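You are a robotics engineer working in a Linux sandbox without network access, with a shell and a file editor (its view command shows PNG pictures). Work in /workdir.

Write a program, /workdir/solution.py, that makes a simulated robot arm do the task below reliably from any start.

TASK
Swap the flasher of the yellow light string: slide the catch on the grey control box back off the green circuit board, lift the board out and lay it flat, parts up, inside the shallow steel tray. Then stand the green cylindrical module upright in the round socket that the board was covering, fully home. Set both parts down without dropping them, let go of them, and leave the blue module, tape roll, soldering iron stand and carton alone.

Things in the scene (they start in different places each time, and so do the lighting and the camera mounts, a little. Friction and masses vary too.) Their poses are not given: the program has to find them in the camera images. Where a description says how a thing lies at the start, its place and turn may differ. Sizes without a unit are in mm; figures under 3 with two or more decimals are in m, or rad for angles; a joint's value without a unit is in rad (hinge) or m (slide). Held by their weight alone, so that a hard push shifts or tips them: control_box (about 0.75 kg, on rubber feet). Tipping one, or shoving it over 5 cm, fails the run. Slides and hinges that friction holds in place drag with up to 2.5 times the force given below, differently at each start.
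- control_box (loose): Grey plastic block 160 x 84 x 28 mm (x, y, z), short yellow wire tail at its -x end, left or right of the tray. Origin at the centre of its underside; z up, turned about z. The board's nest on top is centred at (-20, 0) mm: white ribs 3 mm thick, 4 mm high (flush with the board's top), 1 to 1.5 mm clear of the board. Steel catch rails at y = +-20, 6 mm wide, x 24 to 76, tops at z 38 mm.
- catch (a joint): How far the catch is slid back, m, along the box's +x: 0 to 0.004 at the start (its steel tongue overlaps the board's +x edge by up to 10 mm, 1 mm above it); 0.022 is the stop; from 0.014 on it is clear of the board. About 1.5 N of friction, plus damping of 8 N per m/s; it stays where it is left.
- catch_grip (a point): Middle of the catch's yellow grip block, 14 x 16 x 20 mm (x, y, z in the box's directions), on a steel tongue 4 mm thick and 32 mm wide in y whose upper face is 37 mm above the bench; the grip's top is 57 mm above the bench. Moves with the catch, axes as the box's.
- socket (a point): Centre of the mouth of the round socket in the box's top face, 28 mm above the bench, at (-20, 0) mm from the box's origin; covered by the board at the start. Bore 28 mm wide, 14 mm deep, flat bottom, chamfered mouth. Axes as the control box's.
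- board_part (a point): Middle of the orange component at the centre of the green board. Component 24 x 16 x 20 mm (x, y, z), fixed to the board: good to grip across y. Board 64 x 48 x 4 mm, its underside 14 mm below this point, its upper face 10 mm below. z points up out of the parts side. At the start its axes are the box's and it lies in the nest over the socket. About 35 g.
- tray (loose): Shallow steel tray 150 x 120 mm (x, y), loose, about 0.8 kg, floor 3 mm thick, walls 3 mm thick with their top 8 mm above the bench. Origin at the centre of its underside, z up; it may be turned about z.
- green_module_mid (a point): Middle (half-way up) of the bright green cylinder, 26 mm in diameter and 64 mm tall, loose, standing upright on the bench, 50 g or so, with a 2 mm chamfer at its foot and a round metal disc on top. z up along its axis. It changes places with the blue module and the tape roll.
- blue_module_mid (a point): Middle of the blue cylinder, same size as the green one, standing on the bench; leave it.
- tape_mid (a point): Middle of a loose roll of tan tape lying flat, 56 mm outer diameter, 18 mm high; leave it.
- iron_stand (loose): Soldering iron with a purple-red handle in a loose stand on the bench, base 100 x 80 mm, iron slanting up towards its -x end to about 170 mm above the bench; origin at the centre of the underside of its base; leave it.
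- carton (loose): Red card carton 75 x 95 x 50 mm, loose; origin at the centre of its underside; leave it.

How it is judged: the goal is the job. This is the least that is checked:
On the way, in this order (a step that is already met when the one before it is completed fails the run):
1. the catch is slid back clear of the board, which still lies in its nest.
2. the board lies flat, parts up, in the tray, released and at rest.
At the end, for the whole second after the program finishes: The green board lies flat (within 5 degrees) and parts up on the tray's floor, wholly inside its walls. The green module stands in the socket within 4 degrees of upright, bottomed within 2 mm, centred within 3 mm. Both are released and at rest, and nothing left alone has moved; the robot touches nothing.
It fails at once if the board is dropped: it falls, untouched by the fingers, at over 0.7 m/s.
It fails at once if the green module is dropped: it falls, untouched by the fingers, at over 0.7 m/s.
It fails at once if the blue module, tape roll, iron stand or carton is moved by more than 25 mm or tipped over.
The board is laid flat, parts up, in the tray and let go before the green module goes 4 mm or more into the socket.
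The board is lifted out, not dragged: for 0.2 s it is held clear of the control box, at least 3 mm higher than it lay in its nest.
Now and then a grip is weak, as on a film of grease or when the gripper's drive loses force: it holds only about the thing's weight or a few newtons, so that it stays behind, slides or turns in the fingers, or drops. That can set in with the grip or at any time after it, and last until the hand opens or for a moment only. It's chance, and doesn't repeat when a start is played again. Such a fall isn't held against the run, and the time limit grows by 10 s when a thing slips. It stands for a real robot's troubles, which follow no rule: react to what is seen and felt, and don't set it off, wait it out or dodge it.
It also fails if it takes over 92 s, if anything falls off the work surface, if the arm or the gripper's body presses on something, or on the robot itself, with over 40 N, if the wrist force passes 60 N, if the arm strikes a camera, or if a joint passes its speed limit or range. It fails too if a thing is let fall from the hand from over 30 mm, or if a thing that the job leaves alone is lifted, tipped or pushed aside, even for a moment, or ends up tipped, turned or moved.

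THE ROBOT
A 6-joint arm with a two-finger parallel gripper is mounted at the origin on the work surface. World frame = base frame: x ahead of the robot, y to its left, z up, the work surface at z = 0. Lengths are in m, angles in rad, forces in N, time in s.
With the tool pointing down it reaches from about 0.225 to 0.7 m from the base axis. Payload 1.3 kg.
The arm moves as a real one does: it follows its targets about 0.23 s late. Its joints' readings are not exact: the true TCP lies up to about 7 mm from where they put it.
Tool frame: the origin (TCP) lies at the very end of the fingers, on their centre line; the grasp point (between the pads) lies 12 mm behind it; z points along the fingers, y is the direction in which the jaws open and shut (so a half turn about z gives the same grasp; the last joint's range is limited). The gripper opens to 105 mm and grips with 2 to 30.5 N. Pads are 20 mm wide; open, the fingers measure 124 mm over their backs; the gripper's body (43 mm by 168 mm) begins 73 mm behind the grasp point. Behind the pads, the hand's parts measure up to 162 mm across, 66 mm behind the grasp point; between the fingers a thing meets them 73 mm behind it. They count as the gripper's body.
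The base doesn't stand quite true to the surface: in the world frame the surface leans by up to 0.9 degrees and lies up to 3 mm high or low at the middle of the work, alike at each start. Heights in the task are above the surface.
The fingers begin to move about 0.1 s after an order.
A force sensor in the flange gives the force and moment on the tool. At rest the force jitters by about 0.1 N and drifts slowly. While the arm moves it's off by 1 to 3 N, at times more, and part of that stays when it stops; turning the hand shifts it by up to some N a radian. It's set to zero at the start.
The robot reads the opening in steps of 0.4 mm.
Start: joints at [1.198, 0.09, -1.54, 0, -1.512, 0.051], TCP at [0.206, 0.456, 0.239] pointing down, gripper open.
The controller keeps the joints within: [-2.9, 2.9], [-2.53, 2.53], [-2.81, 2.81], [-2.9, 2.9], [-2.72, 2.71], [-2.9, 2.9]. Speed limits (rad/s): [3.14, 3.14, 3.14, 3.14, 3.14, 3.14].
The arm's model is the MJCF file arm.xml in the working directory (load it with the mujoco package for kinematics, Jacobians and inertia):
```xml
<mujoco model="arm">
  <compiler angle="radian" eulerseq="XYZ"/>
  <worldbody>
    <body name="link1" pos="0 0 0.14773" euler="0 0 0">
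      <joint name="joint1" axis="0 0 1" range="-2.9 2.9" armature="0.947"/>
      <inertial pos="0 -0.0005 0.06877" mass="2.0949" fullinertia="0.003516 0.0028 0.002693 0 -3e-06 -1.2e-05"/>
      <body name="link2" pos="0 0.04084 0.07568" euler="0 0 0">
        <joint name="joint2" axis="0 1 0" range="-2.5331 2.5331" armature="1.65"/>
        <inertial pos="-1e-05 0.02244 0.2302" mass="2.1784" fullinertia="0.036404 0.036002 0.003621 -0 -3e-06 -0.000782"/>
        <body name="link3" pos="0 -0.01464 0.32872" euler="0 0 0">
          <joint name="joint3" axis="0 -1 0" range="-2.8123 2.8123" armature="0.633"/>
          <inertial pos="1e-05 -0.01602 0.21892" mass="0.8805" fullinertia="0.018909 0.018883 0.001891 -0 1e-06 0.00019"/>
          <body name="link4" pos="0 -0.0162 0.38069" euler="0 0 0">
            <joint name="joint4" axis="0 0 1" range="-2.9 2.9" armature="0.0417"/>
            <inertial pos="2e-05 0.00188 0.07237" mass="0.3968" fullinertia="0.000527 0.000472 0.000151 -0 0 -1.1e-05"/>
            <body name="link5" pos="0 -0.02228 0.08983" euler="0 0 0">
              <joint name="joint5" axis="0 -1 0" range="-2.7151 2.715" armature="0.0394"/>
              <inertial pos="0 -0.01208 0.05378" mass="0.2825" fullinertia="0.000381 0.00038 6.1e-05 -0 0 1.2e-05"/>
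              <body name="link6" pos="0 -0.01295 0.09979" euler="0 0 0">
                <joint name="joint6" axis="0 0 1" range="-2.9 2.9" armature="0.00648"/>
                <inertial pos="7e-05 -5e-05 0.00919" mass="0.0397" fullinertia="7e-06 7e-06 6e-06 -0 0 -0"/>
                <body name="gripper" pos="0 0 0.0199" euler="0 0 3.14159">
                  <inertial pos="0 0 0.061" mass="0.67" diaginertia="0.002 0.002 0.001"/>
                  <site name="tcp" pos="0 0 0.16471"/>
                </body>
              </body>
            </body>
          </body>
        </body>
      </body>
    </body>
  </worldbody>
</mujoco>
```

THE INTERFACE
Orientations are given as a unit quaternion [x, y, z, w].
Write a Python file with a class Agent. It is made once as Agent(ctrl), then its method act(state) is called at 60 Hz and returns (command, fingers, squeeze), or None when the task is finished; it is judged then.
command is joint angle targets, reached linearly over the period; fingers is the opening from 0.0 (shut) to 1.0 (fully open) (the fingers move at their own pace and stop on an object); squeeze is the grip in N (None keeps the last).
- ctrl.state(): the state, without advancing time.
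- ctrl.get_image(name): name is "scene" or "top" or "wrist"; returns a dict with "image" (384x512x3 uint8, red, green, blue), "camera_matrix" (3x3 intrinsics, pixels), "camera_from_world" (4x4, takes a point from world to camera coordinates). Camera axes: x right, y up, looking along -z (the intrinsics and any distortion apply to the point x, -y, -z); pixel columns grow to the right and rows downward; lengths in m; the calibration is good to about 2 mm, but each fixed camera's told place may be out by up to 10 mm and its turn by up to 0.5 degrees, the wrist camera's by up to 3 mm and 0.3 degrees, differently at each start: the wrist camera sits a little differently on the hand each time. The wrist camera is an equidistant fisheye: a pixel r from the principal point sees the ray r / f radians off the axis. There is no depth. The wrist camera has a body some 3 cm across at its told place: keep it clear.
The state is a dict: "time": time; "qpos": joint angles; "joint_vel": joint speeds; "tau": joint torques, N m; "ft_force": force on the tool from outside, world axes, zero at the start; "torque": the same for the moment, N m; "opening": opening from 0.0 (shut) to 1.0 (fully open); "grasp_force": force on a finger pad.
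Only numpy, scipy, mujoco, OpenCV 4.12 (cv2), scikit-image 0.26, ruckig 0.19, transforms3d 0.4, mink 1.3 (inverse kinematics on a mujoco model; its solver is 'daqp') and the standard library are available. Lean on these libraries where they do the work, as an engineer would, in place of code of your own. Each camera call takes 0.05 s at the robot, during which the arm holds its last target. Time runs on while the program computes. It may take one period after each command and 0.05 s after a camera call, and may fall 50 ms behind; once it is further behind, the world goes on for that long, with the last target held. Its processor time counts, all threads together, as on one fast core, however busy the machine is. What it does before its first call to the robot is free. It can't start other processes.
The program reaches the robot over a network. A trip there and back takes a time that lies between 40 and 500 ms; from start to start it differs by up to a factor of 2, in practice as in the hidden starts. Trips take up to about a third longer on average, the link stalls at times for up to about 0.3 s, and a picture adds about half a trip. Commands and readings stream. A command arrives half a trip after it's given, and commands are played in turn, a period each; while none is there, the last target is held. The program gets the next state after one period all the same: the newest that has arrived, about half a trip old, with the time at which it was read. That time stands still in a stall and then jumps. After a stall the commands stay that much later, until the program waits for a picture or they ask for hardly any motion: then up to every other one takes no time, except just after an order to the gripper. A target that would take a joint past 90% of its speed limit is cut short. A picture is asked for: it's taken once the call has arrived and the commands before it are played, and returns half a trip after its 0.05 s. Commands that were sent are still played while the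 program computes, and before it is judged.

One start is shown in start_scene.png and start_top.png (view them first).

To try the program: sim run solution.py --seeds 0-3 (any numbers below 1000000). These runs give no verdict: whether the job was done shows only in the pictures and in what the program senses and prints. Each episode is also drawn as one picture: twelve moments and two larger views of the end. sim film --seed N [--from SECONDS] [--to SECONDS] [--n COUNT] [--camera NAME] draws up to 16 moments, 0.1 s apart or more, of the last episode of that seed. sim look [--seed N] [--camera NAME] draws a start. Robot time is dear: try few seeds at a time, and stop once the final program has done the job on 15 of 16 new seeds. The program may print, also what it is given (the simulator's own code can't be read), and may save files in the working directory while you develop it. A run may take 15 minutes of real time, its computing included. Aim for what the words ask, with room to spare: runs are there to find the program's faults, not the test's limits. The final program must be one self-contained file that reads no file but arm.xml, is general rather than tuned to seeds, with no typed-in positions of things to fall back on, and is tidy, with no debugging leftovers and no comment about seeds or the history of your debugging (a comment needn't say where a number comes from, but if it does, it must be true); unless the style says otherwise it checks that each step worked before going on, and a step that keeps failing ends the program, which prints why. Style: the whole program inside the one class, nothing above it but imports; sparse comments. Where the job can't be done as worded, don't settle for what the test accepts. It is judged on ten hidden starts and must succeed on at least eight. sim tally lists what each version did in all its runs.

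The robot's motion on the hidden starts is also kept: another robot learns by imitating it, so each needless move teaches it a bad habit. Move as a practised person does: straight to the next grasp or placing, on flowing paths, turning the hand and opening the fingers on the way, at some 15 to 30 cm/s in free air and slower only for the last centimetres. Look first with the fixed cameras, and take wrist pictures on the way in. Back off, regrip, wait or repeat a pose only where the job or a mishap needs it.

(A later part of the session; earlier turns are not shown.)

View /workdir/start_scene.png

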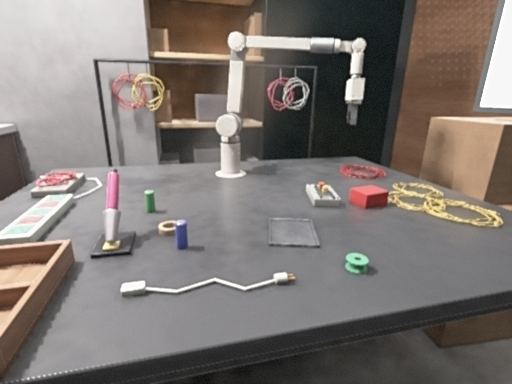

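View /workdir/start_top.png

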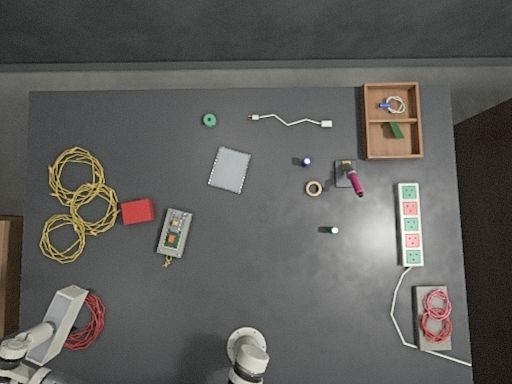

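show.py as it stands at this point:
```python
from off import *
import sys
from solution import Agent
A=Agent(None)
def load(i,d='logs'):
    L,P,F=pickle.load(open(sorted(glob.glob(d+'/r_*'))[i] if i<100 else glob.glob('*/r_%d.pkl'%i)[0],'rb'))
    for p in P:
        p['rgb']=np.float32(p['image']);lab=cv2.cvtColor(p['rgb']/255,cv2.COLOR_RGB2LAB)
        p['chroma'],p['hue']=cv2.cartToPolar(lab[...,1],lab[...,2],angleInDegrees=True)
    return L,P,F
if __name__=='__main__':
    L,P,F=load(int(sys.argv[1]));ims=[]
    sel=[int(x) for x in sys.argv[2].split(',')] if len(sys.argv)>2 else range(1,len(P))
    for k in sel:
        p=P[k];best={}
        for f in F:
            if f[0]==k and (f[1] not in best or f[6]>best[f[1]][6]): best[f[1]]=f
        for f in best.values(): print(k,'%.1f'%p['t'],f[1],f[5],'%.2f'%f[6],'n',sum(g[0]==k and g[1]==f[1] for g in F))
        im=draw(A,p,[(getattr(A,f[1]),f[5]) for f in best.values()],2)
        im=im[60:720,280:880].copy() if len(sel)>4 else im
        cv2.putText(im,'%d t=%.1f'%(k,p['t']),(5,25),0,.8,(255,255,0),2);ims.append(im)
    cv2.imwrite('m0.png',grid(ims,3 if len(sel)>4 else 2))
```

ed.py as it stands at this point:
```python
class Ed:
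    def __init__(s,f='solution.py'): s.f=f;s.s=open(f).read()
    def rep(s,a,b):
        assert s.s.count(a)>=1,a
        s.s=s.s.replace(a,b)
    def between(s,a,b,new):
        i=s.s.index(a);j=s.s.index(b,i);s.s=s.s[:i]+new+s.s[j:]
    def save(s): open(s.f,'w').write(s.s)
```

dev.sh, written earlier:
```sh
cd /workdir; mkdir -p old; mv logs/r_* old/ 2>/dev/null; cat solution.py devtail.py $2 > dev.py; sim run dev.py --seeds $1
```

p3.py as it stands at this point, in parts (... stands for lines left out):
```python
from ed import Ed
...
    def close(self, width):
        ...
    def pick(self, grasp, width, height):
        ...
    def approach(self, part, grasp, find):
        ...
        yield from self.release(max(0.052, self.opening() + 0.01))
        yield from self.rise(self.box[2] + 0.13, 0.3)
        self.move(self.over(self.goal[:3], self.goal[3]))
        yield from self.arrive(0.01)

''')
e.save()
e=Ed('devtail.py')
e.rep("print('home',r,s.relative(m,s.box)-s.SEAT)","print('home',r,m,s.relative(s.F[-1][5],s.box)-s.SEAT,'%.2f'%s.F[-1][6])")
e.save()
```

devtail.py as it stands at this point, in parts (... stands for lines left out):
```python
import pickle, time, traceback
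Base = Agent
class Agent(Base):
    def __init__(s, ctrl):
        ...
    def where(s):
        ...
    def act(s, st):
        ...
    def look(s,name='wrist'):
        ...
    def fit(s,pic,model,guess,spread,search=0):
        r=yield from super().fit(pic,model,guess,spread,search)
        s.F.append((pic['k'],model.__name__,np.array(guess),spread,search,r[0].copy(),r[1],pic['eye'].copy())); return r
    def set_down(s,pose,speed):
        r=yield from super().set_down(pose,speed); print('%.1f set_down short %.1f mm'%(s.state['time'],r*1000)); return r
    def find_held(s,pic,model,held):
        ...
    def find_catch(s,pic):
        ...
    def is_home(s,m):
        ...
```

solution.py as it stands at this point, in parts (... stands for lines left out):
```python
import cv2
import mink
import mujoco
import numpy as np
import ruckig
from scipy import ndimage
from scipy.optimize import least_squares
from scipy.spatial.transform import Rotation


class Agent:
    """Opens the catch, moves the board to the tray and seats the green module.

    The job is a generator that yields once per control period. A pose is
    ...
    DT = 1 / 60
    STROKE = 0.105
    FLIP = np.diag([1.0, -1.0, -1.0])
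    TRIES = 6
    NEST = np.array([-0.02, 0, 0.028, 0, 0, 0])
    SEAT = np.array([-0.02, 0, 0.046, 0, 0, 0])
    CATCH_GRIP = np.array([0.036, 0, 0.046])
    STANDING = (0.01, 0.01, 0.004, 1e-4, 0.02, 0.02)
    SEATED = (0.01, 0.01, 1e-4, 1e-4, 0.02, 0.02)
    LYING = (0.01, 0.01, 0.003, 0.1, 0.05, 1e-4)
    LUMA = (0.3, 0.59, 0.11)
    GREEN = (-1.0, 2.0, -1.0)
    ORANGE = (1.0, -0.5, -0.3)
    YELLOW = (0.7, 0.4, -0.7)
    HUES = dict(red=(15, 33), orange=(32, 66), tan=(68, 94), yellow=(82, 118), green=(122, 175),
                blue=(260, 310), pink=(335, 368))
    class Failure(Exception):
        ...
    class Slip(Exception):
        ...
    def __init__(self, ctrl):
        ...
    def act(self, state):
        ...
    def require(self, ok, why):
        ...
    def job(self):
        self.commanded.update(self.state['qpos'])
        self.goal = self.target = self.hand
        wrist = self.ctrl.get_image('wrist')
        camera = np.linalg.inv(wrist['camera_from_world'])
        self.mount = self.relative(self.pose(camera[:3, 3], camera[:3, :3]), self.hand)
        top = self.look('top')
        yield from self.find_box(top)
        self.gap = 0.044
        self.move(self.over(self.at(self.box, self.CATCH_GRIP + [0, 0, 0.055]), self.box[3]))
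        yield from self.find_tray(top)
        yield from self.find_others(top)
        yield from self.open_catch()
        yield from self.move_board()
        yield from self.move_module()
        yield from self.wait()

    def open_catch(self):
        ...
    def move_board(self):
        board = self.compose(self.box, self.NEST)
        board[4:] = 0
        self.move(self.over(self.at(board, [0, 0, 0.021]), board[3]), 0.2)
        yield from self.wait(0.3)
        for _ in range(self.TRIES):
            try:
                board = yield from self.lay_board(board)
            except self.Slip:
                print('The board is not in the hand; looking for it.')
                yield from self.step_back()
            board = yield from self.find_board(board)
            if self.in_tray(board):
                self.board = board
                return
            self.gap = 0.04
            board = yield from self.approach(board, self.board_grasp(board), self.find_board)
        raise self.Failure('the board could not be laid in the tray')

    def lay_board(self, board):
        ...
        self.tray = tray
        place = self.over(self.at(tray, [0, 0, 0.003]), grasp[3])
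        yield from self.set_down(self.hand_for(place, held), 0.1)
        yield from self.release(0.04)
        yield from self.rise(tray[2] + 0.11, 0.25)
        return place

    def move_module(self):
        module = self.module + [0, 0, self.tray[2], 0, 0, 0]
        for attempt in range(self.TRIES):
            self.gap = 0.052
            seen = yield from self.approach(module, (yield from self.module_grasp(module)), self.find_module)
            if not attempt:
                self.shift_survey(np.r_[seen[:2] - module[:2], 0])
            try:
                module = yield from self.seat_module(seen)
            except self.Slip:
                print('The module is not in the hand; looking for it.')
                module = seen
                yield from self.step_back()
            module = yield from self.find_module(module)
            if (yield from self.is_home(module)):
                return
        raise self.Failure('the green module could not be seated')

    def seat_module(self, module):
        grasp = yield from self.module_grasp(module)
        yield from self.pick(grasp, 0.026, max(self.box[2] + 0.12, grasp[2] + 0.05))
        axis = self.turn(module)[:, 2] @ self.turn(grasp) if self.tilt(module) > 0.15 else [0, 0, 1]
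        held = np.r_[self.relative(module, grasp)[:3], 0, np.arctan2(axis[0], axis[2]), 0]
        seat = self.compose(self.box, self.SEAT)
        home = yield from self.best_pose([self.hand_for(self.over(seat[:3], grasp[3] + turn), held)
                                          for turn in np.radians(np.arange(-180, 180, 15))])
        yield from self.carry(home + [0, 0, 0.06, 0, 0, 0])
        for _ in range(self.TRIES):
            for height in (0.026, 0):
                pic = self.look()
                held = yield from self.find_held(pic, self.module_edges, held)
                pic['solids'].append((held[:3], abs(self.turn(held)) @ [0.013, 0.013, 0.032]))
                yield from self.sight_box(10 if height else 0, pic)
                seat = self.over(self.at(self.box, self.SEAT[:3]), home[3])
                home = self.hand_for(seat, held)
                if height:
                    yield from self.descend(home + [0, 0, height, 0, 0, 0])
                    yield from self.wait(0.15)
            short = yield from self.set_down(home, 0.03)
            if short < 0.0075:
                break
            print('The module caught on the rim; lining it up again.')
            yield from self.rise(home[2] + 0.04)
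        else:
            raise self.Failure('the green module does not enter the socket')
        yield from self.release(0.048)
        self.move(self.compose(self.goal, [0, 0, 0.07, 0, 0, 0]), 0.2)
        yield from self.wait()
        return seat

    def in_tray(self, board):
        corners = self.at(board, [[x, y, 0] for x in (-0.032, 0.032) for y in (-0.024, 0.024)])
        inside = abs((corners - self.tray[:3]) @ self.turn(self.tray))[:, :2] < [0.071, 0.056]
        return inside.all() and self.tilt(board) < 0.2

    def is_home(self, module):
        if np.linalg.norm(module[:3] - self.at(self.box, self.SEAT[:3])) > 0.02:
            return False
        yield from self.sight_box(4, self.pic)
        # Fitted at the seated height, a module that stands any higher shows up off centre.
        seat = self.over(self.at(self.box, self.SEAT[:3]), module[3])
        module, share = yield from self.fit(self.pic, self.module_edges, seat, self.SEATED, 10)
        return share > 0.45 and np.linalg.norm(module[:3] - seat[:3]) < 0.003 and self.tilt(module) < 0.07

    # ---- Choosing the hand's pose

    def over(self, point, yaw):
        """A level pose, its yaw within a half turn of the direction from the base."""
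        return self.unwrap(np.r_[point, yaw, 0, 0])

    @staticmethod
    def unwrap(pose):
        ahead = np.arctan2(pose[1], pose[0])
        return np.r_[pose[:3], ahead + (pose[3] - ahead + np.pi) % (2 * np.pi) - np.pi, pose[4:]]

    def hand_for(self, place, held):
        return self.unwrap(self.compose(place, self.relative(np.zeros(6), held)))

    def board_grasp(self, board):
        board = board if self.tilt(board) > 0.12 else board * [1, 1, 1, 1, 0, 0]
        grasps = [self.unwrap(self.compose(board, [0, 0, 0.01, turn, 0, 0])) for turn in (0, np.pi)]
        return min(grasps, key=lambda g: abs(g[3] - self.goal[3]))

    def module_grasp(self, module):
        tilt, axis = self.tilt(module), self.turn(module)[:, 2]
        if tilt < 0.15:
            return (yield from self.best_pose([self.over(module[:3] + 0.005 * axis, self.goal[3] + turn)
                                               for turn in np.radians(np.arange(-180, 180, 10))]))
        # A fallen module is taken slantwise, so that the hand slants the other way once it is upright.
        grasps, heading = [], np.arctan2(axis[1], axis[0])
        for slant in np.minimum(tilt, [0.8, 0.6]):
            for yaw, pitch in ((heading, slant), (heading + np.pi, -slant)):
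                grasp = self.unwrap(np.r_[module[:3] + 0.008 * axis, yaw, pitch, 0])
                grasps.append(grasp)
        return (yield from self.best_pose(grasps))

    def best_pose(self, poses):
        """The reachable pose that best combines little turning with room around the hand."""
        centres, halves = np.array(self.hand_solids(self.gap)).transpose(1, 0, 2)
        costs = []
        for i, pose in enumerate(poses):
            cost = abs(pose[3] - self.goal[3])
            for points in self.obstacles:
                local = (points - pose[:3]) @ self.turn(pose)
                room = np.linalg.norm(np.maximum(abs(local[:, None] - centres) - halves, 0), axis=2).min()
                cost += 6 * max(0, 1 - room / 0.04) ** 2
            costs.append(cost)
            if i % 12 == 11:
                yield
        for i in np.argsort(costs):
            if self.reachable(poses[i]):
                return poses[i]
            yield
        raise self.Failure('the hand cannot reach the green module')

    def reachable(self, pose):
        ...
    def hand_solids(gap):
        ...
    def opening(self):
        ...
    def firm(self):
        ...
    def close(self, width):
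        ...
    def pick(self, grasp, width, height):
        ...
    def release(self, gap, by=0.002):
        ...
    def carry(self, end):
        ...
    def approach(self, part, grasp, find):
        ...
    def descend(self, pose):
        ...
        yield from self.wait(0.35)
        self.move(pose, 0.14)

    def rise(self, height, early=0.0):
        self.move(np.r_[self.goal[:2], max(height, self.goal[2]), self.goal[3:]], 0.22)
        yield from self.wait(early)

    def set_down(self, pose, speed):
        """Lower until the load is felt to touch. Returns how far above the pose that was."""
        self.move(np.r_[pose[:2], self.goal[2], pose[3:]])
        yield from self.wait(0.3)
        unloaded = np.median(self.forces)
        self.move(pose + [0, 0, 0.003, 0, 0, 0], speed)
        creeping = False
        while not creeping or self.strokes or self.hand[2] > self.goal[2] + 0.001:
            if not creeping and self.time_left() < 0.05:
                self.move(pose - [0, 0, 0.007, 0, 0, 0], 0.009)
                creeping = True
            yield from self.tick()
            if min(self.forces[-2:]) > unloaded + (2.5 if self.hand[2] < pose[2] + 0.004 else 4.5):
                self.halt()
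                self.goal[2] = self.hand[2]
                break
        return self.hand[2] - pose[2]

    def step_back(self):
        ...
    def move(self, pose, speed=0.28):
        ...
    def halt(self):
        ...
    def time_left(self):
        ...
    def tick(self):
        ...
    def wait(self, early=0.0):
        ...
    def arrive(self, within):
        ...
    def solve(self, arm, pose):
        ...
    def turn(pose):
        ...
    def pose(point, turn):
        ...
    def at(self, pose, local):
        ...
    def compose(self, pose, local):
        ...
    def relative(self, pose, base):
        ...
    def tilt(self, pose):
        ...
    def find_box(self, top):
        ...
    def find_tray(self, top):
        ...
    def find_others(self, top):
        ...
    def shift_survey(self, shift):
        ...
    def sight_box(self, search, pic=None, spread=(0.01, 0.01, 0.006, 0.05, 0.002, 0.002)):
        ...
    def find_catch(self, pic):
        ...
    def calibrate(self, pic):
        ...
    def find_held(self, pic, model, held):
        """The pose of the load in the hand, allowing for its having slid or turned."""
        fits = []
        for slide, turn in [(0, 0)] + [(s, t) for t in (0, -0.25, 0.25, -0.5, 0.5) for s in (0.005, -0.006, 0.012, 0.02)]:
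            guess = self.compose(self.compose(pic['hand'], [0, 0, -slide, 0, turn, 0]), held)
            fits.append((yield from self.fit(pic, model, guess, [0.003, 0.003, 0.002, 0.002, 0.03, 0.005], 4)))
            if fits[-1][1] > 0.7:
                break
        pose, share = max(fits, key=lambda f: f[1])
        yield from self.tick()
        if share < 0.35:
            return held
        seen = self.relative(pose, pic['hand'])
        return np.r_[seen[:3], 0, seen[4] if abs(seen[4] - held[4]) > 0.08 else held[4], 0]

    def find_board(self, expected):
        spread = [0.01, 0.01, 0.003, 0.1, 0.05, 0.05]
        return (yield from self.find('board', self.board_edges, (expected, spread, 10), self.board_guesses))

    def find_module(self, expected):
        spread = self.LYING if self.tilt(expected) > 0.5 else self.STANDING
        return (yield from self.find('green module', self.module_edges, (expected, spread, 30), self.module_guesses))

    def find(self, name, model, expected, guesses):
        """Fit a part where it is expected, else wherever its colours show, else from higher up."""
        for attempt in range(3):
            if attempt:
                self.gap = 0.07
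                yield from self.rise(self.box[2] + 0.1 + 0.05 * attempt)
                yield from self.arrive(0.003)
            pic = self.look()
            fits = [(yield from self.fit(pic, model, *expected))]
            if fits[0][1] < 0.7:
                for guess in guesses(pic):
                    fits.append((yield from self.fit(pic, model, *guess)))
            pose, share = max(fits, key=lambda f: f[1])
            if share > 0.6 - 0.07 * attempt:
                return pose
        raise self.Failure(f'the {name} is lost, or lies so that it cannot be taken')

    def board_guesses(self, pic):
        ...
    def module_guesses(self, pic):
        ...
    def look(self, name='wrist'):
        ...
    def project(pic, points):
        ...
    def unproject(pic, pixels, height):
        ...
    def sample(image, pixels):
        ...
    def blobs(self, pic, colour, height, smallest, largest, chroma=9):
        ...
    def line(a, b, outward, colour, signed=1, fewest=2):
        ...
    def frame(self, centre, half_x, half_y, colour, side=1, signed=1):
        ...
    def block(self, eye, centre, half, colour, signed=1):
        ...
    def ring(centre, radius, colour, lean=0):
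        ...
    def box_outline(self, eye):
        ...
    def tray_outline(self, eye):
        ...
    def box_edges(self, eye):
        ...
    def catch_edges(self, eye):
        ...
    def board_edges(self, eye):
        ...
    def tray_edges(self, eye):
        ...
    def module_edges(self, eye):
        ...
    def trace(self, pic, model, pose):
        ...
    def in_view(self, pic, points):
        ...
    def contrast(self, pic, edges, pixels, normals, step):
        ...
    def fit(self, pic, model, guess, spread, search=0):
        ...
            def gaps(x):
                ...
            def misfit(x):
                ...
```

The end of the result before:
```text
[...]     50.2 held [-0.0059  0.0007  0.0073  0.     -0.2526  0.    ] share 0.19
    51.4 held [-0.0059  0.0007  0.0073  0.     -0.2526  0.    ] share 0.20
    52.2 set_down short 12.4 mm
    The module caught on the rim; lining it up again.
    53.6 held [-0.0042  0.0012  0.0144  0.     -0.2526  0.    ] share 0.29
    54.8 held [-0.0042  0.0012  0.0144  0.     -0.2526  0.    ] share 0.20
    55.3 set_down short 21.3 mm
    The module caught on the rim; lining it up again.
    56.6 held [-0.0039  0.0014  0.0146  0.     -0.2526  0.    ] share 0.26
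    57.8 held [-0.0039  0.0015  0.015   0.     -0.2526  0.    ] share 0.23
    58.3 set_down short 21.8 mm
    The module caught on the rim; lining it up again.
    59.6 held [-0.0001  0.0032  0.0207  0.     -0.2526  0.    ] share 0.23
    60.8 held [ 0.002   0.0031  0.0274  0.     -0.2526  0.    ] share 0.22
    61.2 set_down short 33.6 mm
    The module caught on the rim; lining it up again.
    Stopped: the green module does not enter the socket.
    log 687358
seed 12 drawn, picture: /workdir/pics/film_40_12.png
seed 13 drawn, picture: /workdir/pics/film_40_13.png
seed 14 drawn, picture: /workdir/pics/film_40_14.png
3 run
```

```bash
cd /workdir; python show.py 675887 6,7,8,9,10,11; cp m0.png a.png;  python show.py 649114 6,7,8,9,10; cp m0.png b.png; python show.py 687358 6,7,8,9,10,11
```

View /workdir/a.png

View /workdir/b.png

View /workdir/m0.png

```text
6 14.7 module_edges [ 0.3993 -0.0595  0.0102 -1.1641  1.6096 -0.    ] 0.90 n 7
7 16.3 module_edges [ 0.3148 -0.103   0.0096  2.0636  1.5904  0.    ] 0.80 n 10
8 21.6 module_edges [ 0.4262  0.2099  0.1153 -1.0708 -0.7622 -0.0111] 0.25 n 21
8 21.6 box_edges [ 0.4626  0.2774 -0.0026 -0.2842  0.0004  0.0023] 0.99 n 1
9 22.9 module_edges [ 0.4337  0.2967  0.0824 -1.0807 -0.5065  0.0063] 0.25 n 21
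9 22.9 box_edges [ 0.4633  0.2771 -0.0024 -0.2837  0.0017  0.0013] 0.99 n 1
10 25.1 module_edges [ 0.4307  0.2928  0.0602 -1.0754 -0.4946 -0.0084] 0.24 n 21
10 25.1 box_edges [ 0.4632  0.2773 -0.0026 -0.2839  0.0023  0.0021] 0.90 n 1
11 26.2 module_edges [ 0.4331  0.2947  0.0722 -1.0783 -0.4996  0.0015] 0.28 n 21
11 26.2 box_edges [ 0.4633  0.2771 -0.0024 -0.2834  0.0017  0.0016] 0.96 n 1
6 15.5 module_edges [ 0.5962 -0.0998  0.0058  4.9279  1.5826 -0.    ] 0.87 n 10
7 17.1 module_edges [ 0.753  -0.0638  0.0105  1.7849  1.5602 -0.    ] 0.80 n 16
8 22.4 module_edges [ 0.5381 -0.0074  0.0594  0.      0.0025  0.0083] 0.38 n 4
9 23.8 module_edges [ 0.5606 -0.0204  0.0606 -0.     -0.001   0.0018] 0.18 n 4
10 24.9 module_edges [ 0.5533 -0.026   0.0605 -0.      0.0034 -0.0023] 0.22 n 4
6 14.2 module_edges [ 0.4948  0.0017  0.0047 -1.4159  1.5742 -0.    ] 0.96 n 7
7 15.9 module_edges [ 0.496   0.0057  0.006  -1.4135  1.5578 -0.    ] 0.84 n 1
8 19.3 module_edges [ 0.4758  0.1018  0.108   1.7072 -0.5944  0.0207] 0.63 n 21
8 19.3 box_edges [ 0.4923  0.1409 -0.0039  0.3338  0.0006 -0.0004] 0.86 n 1
9 20.9 module_edges [ 0.4726  0.138   0.0902  1.7282 -0.0308  0.0011] 0.64 n 21
9 20.9 box_edges [ 0.4934  0.1418 -0.0014  0.3359  0.0014  0.0006] 0.67 n 1
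10 23.0 module_edges [ 0.4757  0.1345  0.0735  1.7285  0.0012 -0.0001] 0.65 n 21
10 23.0 box_edges [ 0.4935  0.1418 -0.0013  0.335   0.0023 -0.0018] 0.68 n 1
11 24.2 module_edges [ 0.4753  0.1317  0.0849  1.7272  0.0048 -0.0009] 0.67 n 21
11 24.2 box_edges [ 0.4934  0.1418 -0.0014  0.335   0.0025  0.0001] 0.74 n 1
```

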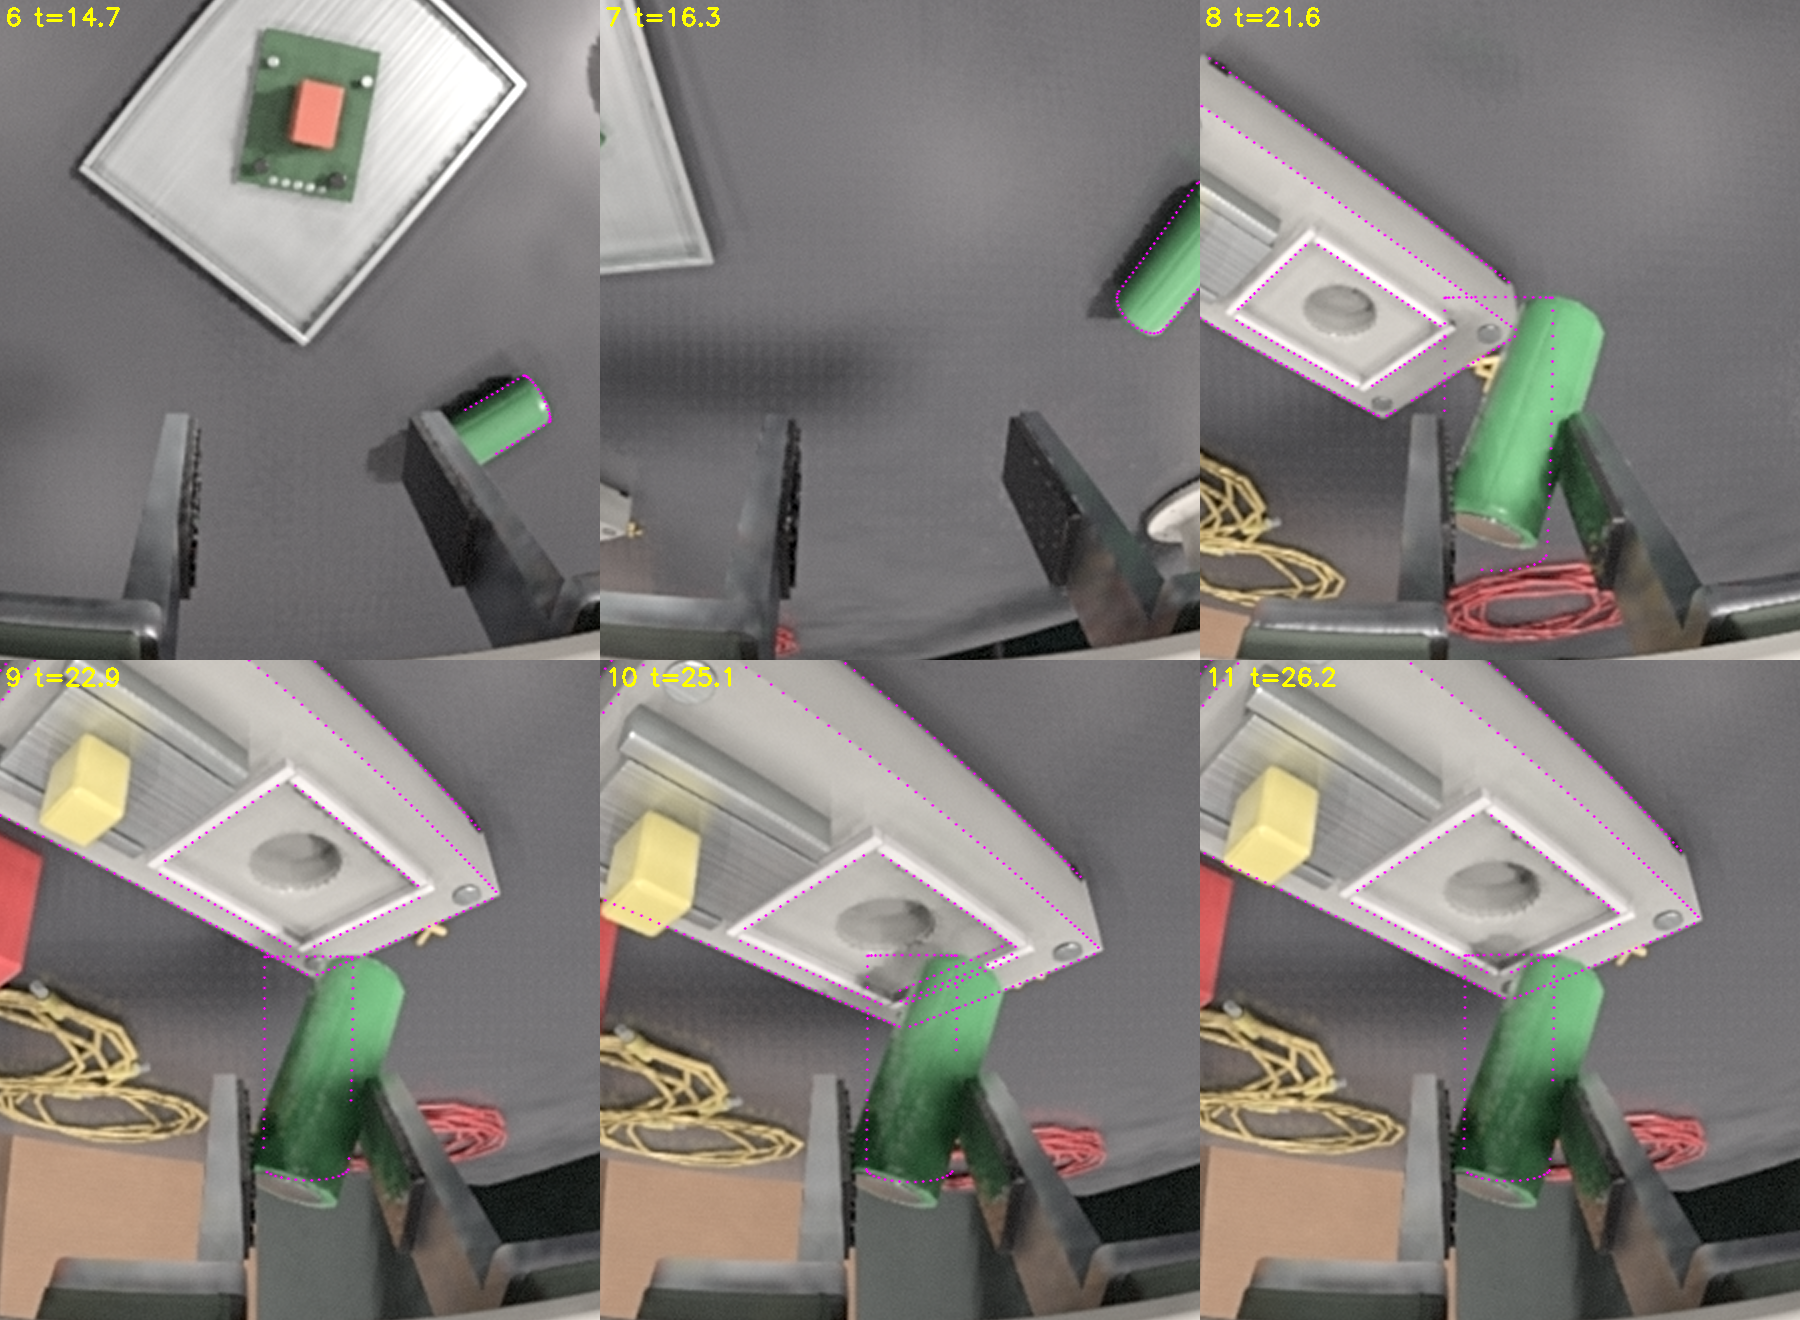

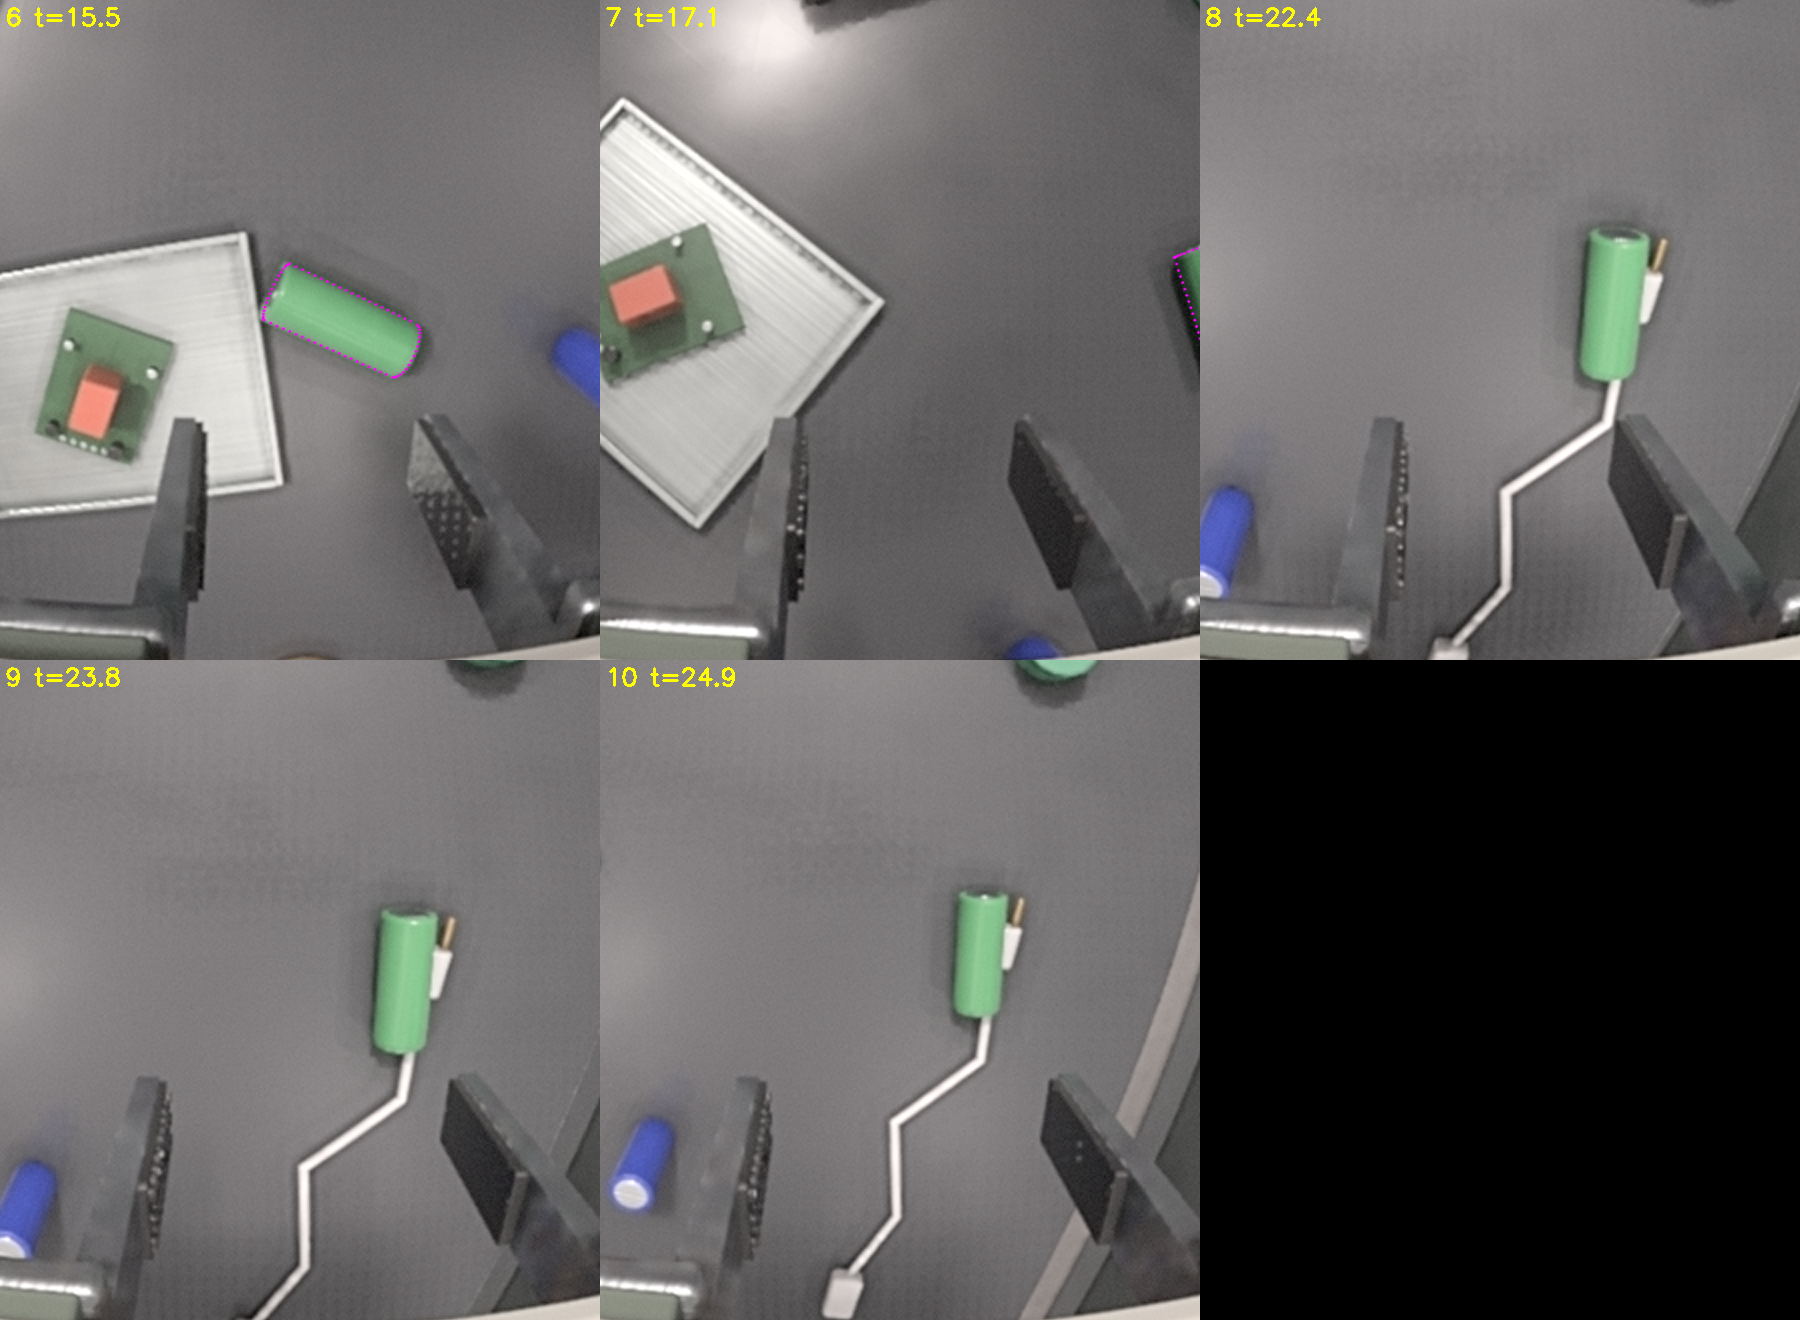

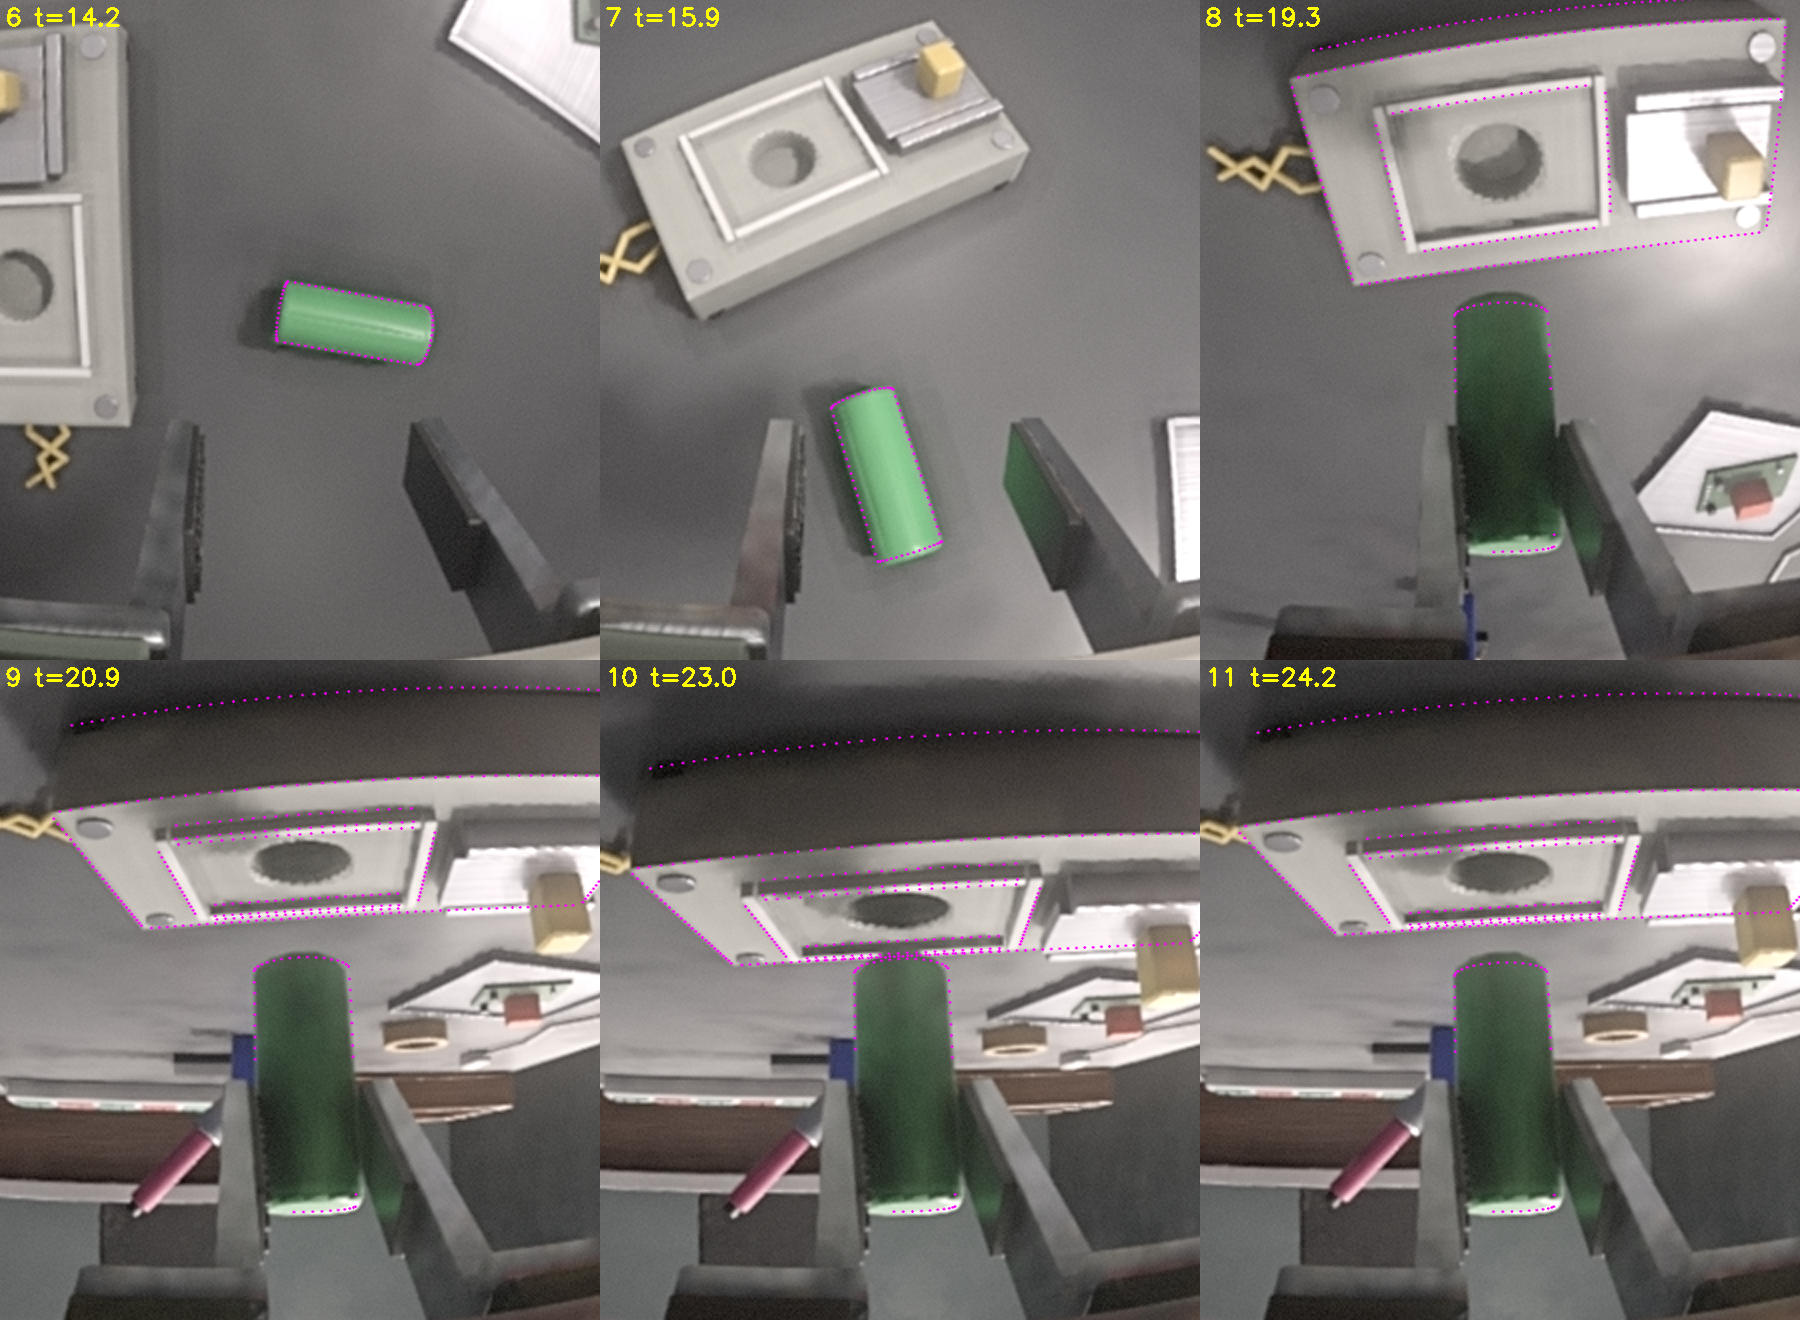

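```bash
cd /workdir; cat > p4.py <<'E'
from ed import Ed
e=Ed()
e.between("    def move_module","    def in_tray",'''    def move_module(self):
        self.obstacles.append(self.at(self.box, np.mgrid[-0.08:0.081:0.02, -0.04:0.041:0.02, 0.03:0.04].reshape(3, -1).T))
        module = self.module + [0, 0, self.tray[2], 0, 0, 0]
        for attempt in range(self.TRIES + 2):
            try:
                if self.tilt(module) > 0.6:
                    module = yield from self.right_module(module)
                else:
                    self.gap = 0.052
                    expected, grasp = module, (yield from self.module_grasp(module))
                    module = yield from self.approach(module, grasp, self.find_module)
                    if not attempt:
                        self.shift_survey(np.r_[module[:2] - expected[:2], 0])
                    if self.tilt(module) <= 0.6:
                        module = yield from self.seat_module(module)
            except self.Slip:
                print('The module is not in the hand; looking for it.')
                yield from self.step_back()
            module = yield from self.find_module(module)
            if (yield from self.is_home(module)):
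                return
        raise self.Failure('the green module could not be seated')

    def seat_module(self, module):
        grasp = yield from self.module_grasp(module)
        yield from self.pick(grasp, 0.026, max(self.box[2] + 0.12, grasp[2] + 0.05))
        held = np.array([0, 0, -0.005, 0, 0, 0])
        home = yield from self.upright_at(self.at(self.box, self.SEAT[:3]), held)
        yield from self.carry(home + [0, 0, 0.06, 0, 0, 0])
        for _ in range(3):
            for height in (0.026, 0):
                pic = self.look()
                held = yield from self.find_held(pic, self.module_edges, held)
                pic['solids'].append((held[:3], abs(self.turn(held)) @ [0.013, 0.013, 0.032]))
                yield from self.sight_box(10 if height else 0, pic)
                seat = self.over(self.at(self.box, self.SEAT[:3]), home[3])
                home = self.hand_for(seat, held)
                if height:
                    yield from self.descend(home + [0, 0, height, 0, 0, 0])
                    yield from self.wait(0.15)
            if (yield from self.set_down(home, 0.03)) < 0.0075:
                yield from self.let_go()
                return seat
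            print('The module caught on the rim; lining it up again.')
            yield from self.rise(home[2] + 0.04)
        yield from self.rise(self.box[2] + 0.12, 0.3)
        return (yield from self.stand_aside(held))

    def right_module(self, module):
        """Take a fallen module slantwise and stand it up, the hand then slanting the other way."""
        print('The module has fallen over; standing it up.')
        centre, axis = yield from self.sight_fallen(module)
        heading, self.gap = np.arctan2(axis[1], axis[0]), 0.044
        grasp = yield from self.best_pose([self.unwrap(np.r_[centre + 0.002 * axis - [0, 0, 0.003], heading + turn, pitch, 0])
                                           for slant in (0.8, 0.55) for turn, pitch in ((0, slant), (np.pi, -slant))])
        self.move(grasp + [0, 0, 0.09, 0, 0, 0])
        yield from self.wait(0.3)
        self.move(grasp + [0, 0, 0.035, 0, 0, 0], 0.14)
        self.require((yield from self.set_down(grasp, 0.03)) < 0.008, 'the fingers have no room beside the fallen module')
        grasp = self.goal + [0, 0, 0.002, 0, 0, 0]
        yield from self.pick(grasp, 0.026, self.box[2] + 0.13)
        along = axis @ self.turn(grasp)
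        held = np.r_[(centre - grasp[:3]) @ self.turn(grasp), 0, np.arctan2(along[0], along[2]), 0]
        return (yield from self.stand_aside(held))

    def stand_aside(self, held):
        """Stand the module on a free part of the bench, to be taken anew from above."""
        spots = np.mgrid[0.3:0.6:0.02, -0.3:0.3:0.02].reshape(2, -1).T
        taken = np.vstack(self.obstacles + [self.at(self.tray, self.tray_outline(None)[:, :3])])[:, :2]
        room = KDTree(taken).query(spots)[0]
        spot = spots[np.argmax(np.minimum(room, 0.12) - 0.1 * np.linalg.norm(spots - self.goal[:2], axis=1))]
        place = np.r_[spot, (self.box[2] + self.tray[2]) / 2 + 0.032, 0, 0, 0]
        end = yield from self.upright_at(place[:3], held)
        yield from self.carry(end + [0, 0, 0.05, 0, 0, 0])
        yield from self.descend(end + [0, 0, 0.025, 0, 0, 0])
        yield from self.set_down(end, 0.025, 0.015)
        yield from self.let_go()
        self.move(self.over(place[:3] + [0, 0, 0.09], self.goal[3]))
        yield from self.wait(0.1)
        return place

    def let_go(self):
        yield from self.release(0.048)
        self.move(self.compose(self.goal, [0, 0, 0.07, 0, 0, 0]), 0.2)
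        yield from self.wait()

''')
e.between("    def module_grasp","    def best_pose",'''    def module_grasp(self, module):
        axis = self.turn(module)[:, 2] if self.tilt(module) > 0.12 else np.array([0, 0, 1])
        grasps = []
        for yaw in self.goal[3] + np.radians(np.arange(-180, 180, 10)):
            ahead, left, up = axis @ self.turn(self.over(axis, yaw))
            grasps.append(self.unwrap(np.r_[module[:3] + 0.005 * axis, yaw, np.arctan2(ahead, up), -np.arcsin(left)]))
        return (yield from self.best_pose(grasps))

    def upright_at(self, point, held):
        return (yield from self.best_pose([self.hand_for(self.over(point, self.goal[3] + turn), held)
                                           for turn in np.radians(np.arange(-180, 180, 15))]))

''')
e.rep("    def find(self, name",'''    def sight_fallen(self, module):
        """Follow a fallen module until it lies still. Returns its centre and its axis, from foot to disc."""
        for _ in range(10):
            axis, self.gap = self.turn(module)[:, 2], 0.07
            self.move((yield from self.best_pose([self.over(module[:3] + 0.04 * a + [0, 0, 0.1], np.arctan2(a[1], a[0]))
                                                  for a in (axis, -axis)])))
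            yield from self.arrive(0.001)
            before, module = module, (yield from self.find_module(module))
            axis = self.turn(module)[:, 2]
            if np.hypot(*(module - before)[:2]) < 0.004:
                axis *= np.sign(axis @ (self.pic['eye'] - module[:3]))
                colours = self.sample(self.pic['rgb'], self.project(self.pic, module[:3] + np.outer([0.032, 0], axis)))
                end, side = colours @ self.GREEN / colours.sum(1)
                self.dbg = end, side
                return module[:3], axis if end < 0.5 * side else -axis
        raise self.Failure('the green module does not come to rest')

    def find(self, name''')
e.rep("def set_down(self, pose, speed):","def set_down(self, pose, speed, beyond=0.007):")
e.rep("pose - [0, 0, 0.007, 0, 0, 0], 0.009","pose - [0, 0, beyond, 0, 0, 0], 0.009")
e.rep("from scipy.spatial.transform","from scipy.spatial import KDTree\nfrom scipy.spatial.transform")
e.rep("if share < 0.35:","if share < 0.5:")
e.rep("            self.gap = 0.04\n            board = yield","            self.gap = 0.034\n            board = yield")
e.save()
e=Ed('devtail.py')
e.rep("def set_down(s,pose,speed):","def set_down(s,*a):");e.rep("super().set_down(pose,speed)","super().set_down(*a)")
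e.s+='''    def sight_fallen(s,m):
        r=yield from super().sight_fallen(m); print('fallen',r,s.dbg); return r
'''
e.save()
E
python p4.py; bash dev.sh 12,14,15,16 injm.py | grep -v drawn
```

```text
seed 12: ran (37.07 s, 0.06 s of it while the program computed)
  peaks (forces smoothed over 0.04 s; joint_speed as a share of its limit): {'wrist_N': 9.19, 'joint_speed': 0.55}
  printed:
    2.0 catch 0.0 box share 0.88 shift 0.0000
    4.2 catch 17.5 box share 0.74 shift -0.0004
    7.4 held [ 0.0001 -0.0002 -0.0102  0.      0.      0.    ] share 0.87
    9.3 set_down short -6.0 mm
    14.2 INJECT
    The module is not in the hand; looking for it.
    home False [ 0.4529 -0.0238  0.0113  5.1505  1.5562 -0.    ] [ 0.1015 -0.2851 -0.0046 -0.7632  1.5643  0.0107] 0.36
    The module has fallen over; standing it up.
    fallen (array([ 0.4523, -0.0264,  0.0093]), array([-0.413 ,  0.9107, -0.0094])) (np.float64(0.24919466418816869), np.float64(0.24731910463300363))
    20.7 set_down short 2.4 mm
    25.5 set_down short -1.5 mm
    home False [ 0.3805 -0.0834  0.0258 -0.      0.0147  0.0176] [ 0.0379 -0.3697 -0.0183  0.2777  0.0147  0.0177] 0.96
    The grip is weak; taking hold again.
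    32.2 held [-0.0001 -0.0001 -0.0058  0.      0.      0.    ] share 0.94
    33.0 held [-0.0003 -0.0001 -0.006   0.      0.      0.    ] share 0.95
    34.5 set_down short 0.2 mm
    home True [ 0.4443  0.2832  0.0428 -1.145   0.023  -0.0118] [-0.0004  0.0009 -0.     -0.8657  0.0255 -0.012 ] 0.91
    Done: the board lies in the tray and the green module is home.
    log 799871
seed 14: ran (34.39 s, 0.06 s of it while the program computed)
  peaks (forces smoothed over 0.04 s; joint_speed as a share of its limit): {'wrist_N': 9.29, 'joint_speed': 0.44}
  printed:
    2.3 catch 3.0 box share 0.93 shift 0.0000
    4.2 catch 18.0 box share 0.73 shift 0.0001
    7.4 held [-0.0012 -0.0004 -0.0108  0.      0.      0.    ] share 0.87
    8.7 set_down short 0.5 mm
    13.3 INJECT
    The module is not in the hand; looking for it.
    home False [ 0.495  -0.0009  0.0039 -1.4054  1.5646 -0.    ] [-0.015  -0.1343 -0.003  -1.728   1.5448 -3.1344] 0.41
    The module has fallen over; standing it up.
    fallen (array([ 0.4978, -0.0025,  0.0021]), array([-0.1629,  0.9866,  0.0093])) (np.float64(0.02924145917776491), np.float64(0.21461995616777343))
    19.6 set_down short 0.6 mm
    24.5 set_down short -2.6 mm
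    home False [ 0.4818 -0.0511  0.026   0.     -0.0061 -0.0008] [-0.0522 -0.1792 -0.0161 -0.3334 -0.0063 -0.0007] 0.91
    29.7 held [ 0.     -0.0005 -0.0059  0.      0.      0.    ] share 1.00
    30.4 held [-0.0003 -0.0006 -0.0064  0.      0.      0.    ] share 0.91
    31.9 set_down short 0.1 mm
    home True [ 0.4737  0.1347  0.0409  1.7344  0.0057 -0.0004] [ 0.0006 -0.0001 -0.      1.4011  0.0031 -0.0015] 0.71
    Done: the board lies in the tray and the green module is home.
    log 791261
seed 15: ran (37.6 s, 0.07 s of it while the program computed)
  peaks (forces smoothed over 0.04 s; joint_speed as a share of its limit): {'wrist_N': 14.14, 'joint_speed': 0.56}
  printed:
    2.3 catch 4.0 box share 0.57 shift 0.0000
    4.3 catch 16.5 box share 0.59 shift -0.0038
    7.0 held [ 0.0015 -0.0009 -0.0075  0.      0.      0.    ] share 0.87
    8.9 set_down short -6.0 mm
    13.9 INJECT
    The module is not in the hand; looking for it.
    home False [ 0.6168 -0.0141  0.0046  0.6539  1.5925 -0.    ] [ 0.1449 -0.1961 -0.0039 -2.3721  1.5586  3.1403] 0.34
    The module has fallen over; standing it up.
    fallen (array([ 0.6174, -0.016 ,  0.0068]), array([-0.7943, -0.6071, -0.0209])) (np.float64(0.21863322962430232), np.float64(0.23966436310598693))
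    20.9 set_down short -3.7 mm
    25.4 set_down short 1.2 mm
    home False [ 0.3418 -0.1191  0.0275 -0.      0.0131  0.0062] [-0.1183 -0.3024 -0.0121  0.0296  0.0131  0.0062] 1.00
    31.0 held [ 0.0001 -0.001  -0.0071  0.      0.      0.    ] share 0.94
    31.6 held [-0.0004 -0.001  -0.0075  0.      0.      0.    ] share 0.87
    32.3 set_down short 14.9 mm
    The module caught on the rim; lining it up again.
    33.0 held [-0.0003 -0.0011 -0.0074  0.      0.      0.    ] share 0.92
    33.5 held [-0.0004 -0.0011 -0.0075  0.      0.      0.    ] share 0.94
    35.1 set_down short -0.0 mm
    home True [ 0.4711  0.1793  0.0438  0.6526  0.005  -0.0042] [ 0.0009  0.0006 -0.      0.6808  0.0044 -0.0046] 0.75
    Done: the board lies in the tray and the green module is home.
    log 803296
seed 16: ran (41.03 s, 0.12 s of it while the program computed)
  peaks (forces smoothed over 0.04 s; joint_speed as a share of its limit): {'wrist_N': 9.64, 'joint_speed': 0.6}
  printed:
    2.0 catch 3.0 box share 0.88 shift 0.0000
    4.0 catch 18.0 box share 0.70 shift -0.0007
    7.6 held [-0.0011 -0.0001 -0.0099  0.      0.      0.    ] share 0.92
    9.0 set_down short 0.5 mm
    13.5 INJECT
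    The module is not in the hand; looking for it.
    home False [ 0.5706 -0.2214  0.0054 -2.2095  1.6081 -0.    ] [ 0.2001 -0.4369 -0.0034  1.0559  1.5609  0.0098] 0.26
    The module has fallen over; standing it up.
    fallen (array([ 0.5706, -0.2248,  0.0019]), array([0.6006, 0.7975, 0.0573])) (np.float64(0.08681381800278985), np.float64(0.18800543443100212))
    19.5 set_down short 1.4 mm
    25.2 set_down short -9.4 mm
    home False [ 0.4116 -0.0712  0.0224 -0.      0.0116  0.0039] [ 0.0221 -0.3102 -0.0037  1.1579  1.5498  0.0046] 0.25
    33.2 held [ 0.0031  0.0009 -0.001   0.      0.      0.    ] share 0.12
    34.5 held [ 0.0031  0.0009 -0.001   0.      0.      0.    ] share 0.02
    36.0 set_down short 1.0 mm
    Stopped: the green module is lost, or lies so that it cannot be taken.
    log 799997
4 run
```

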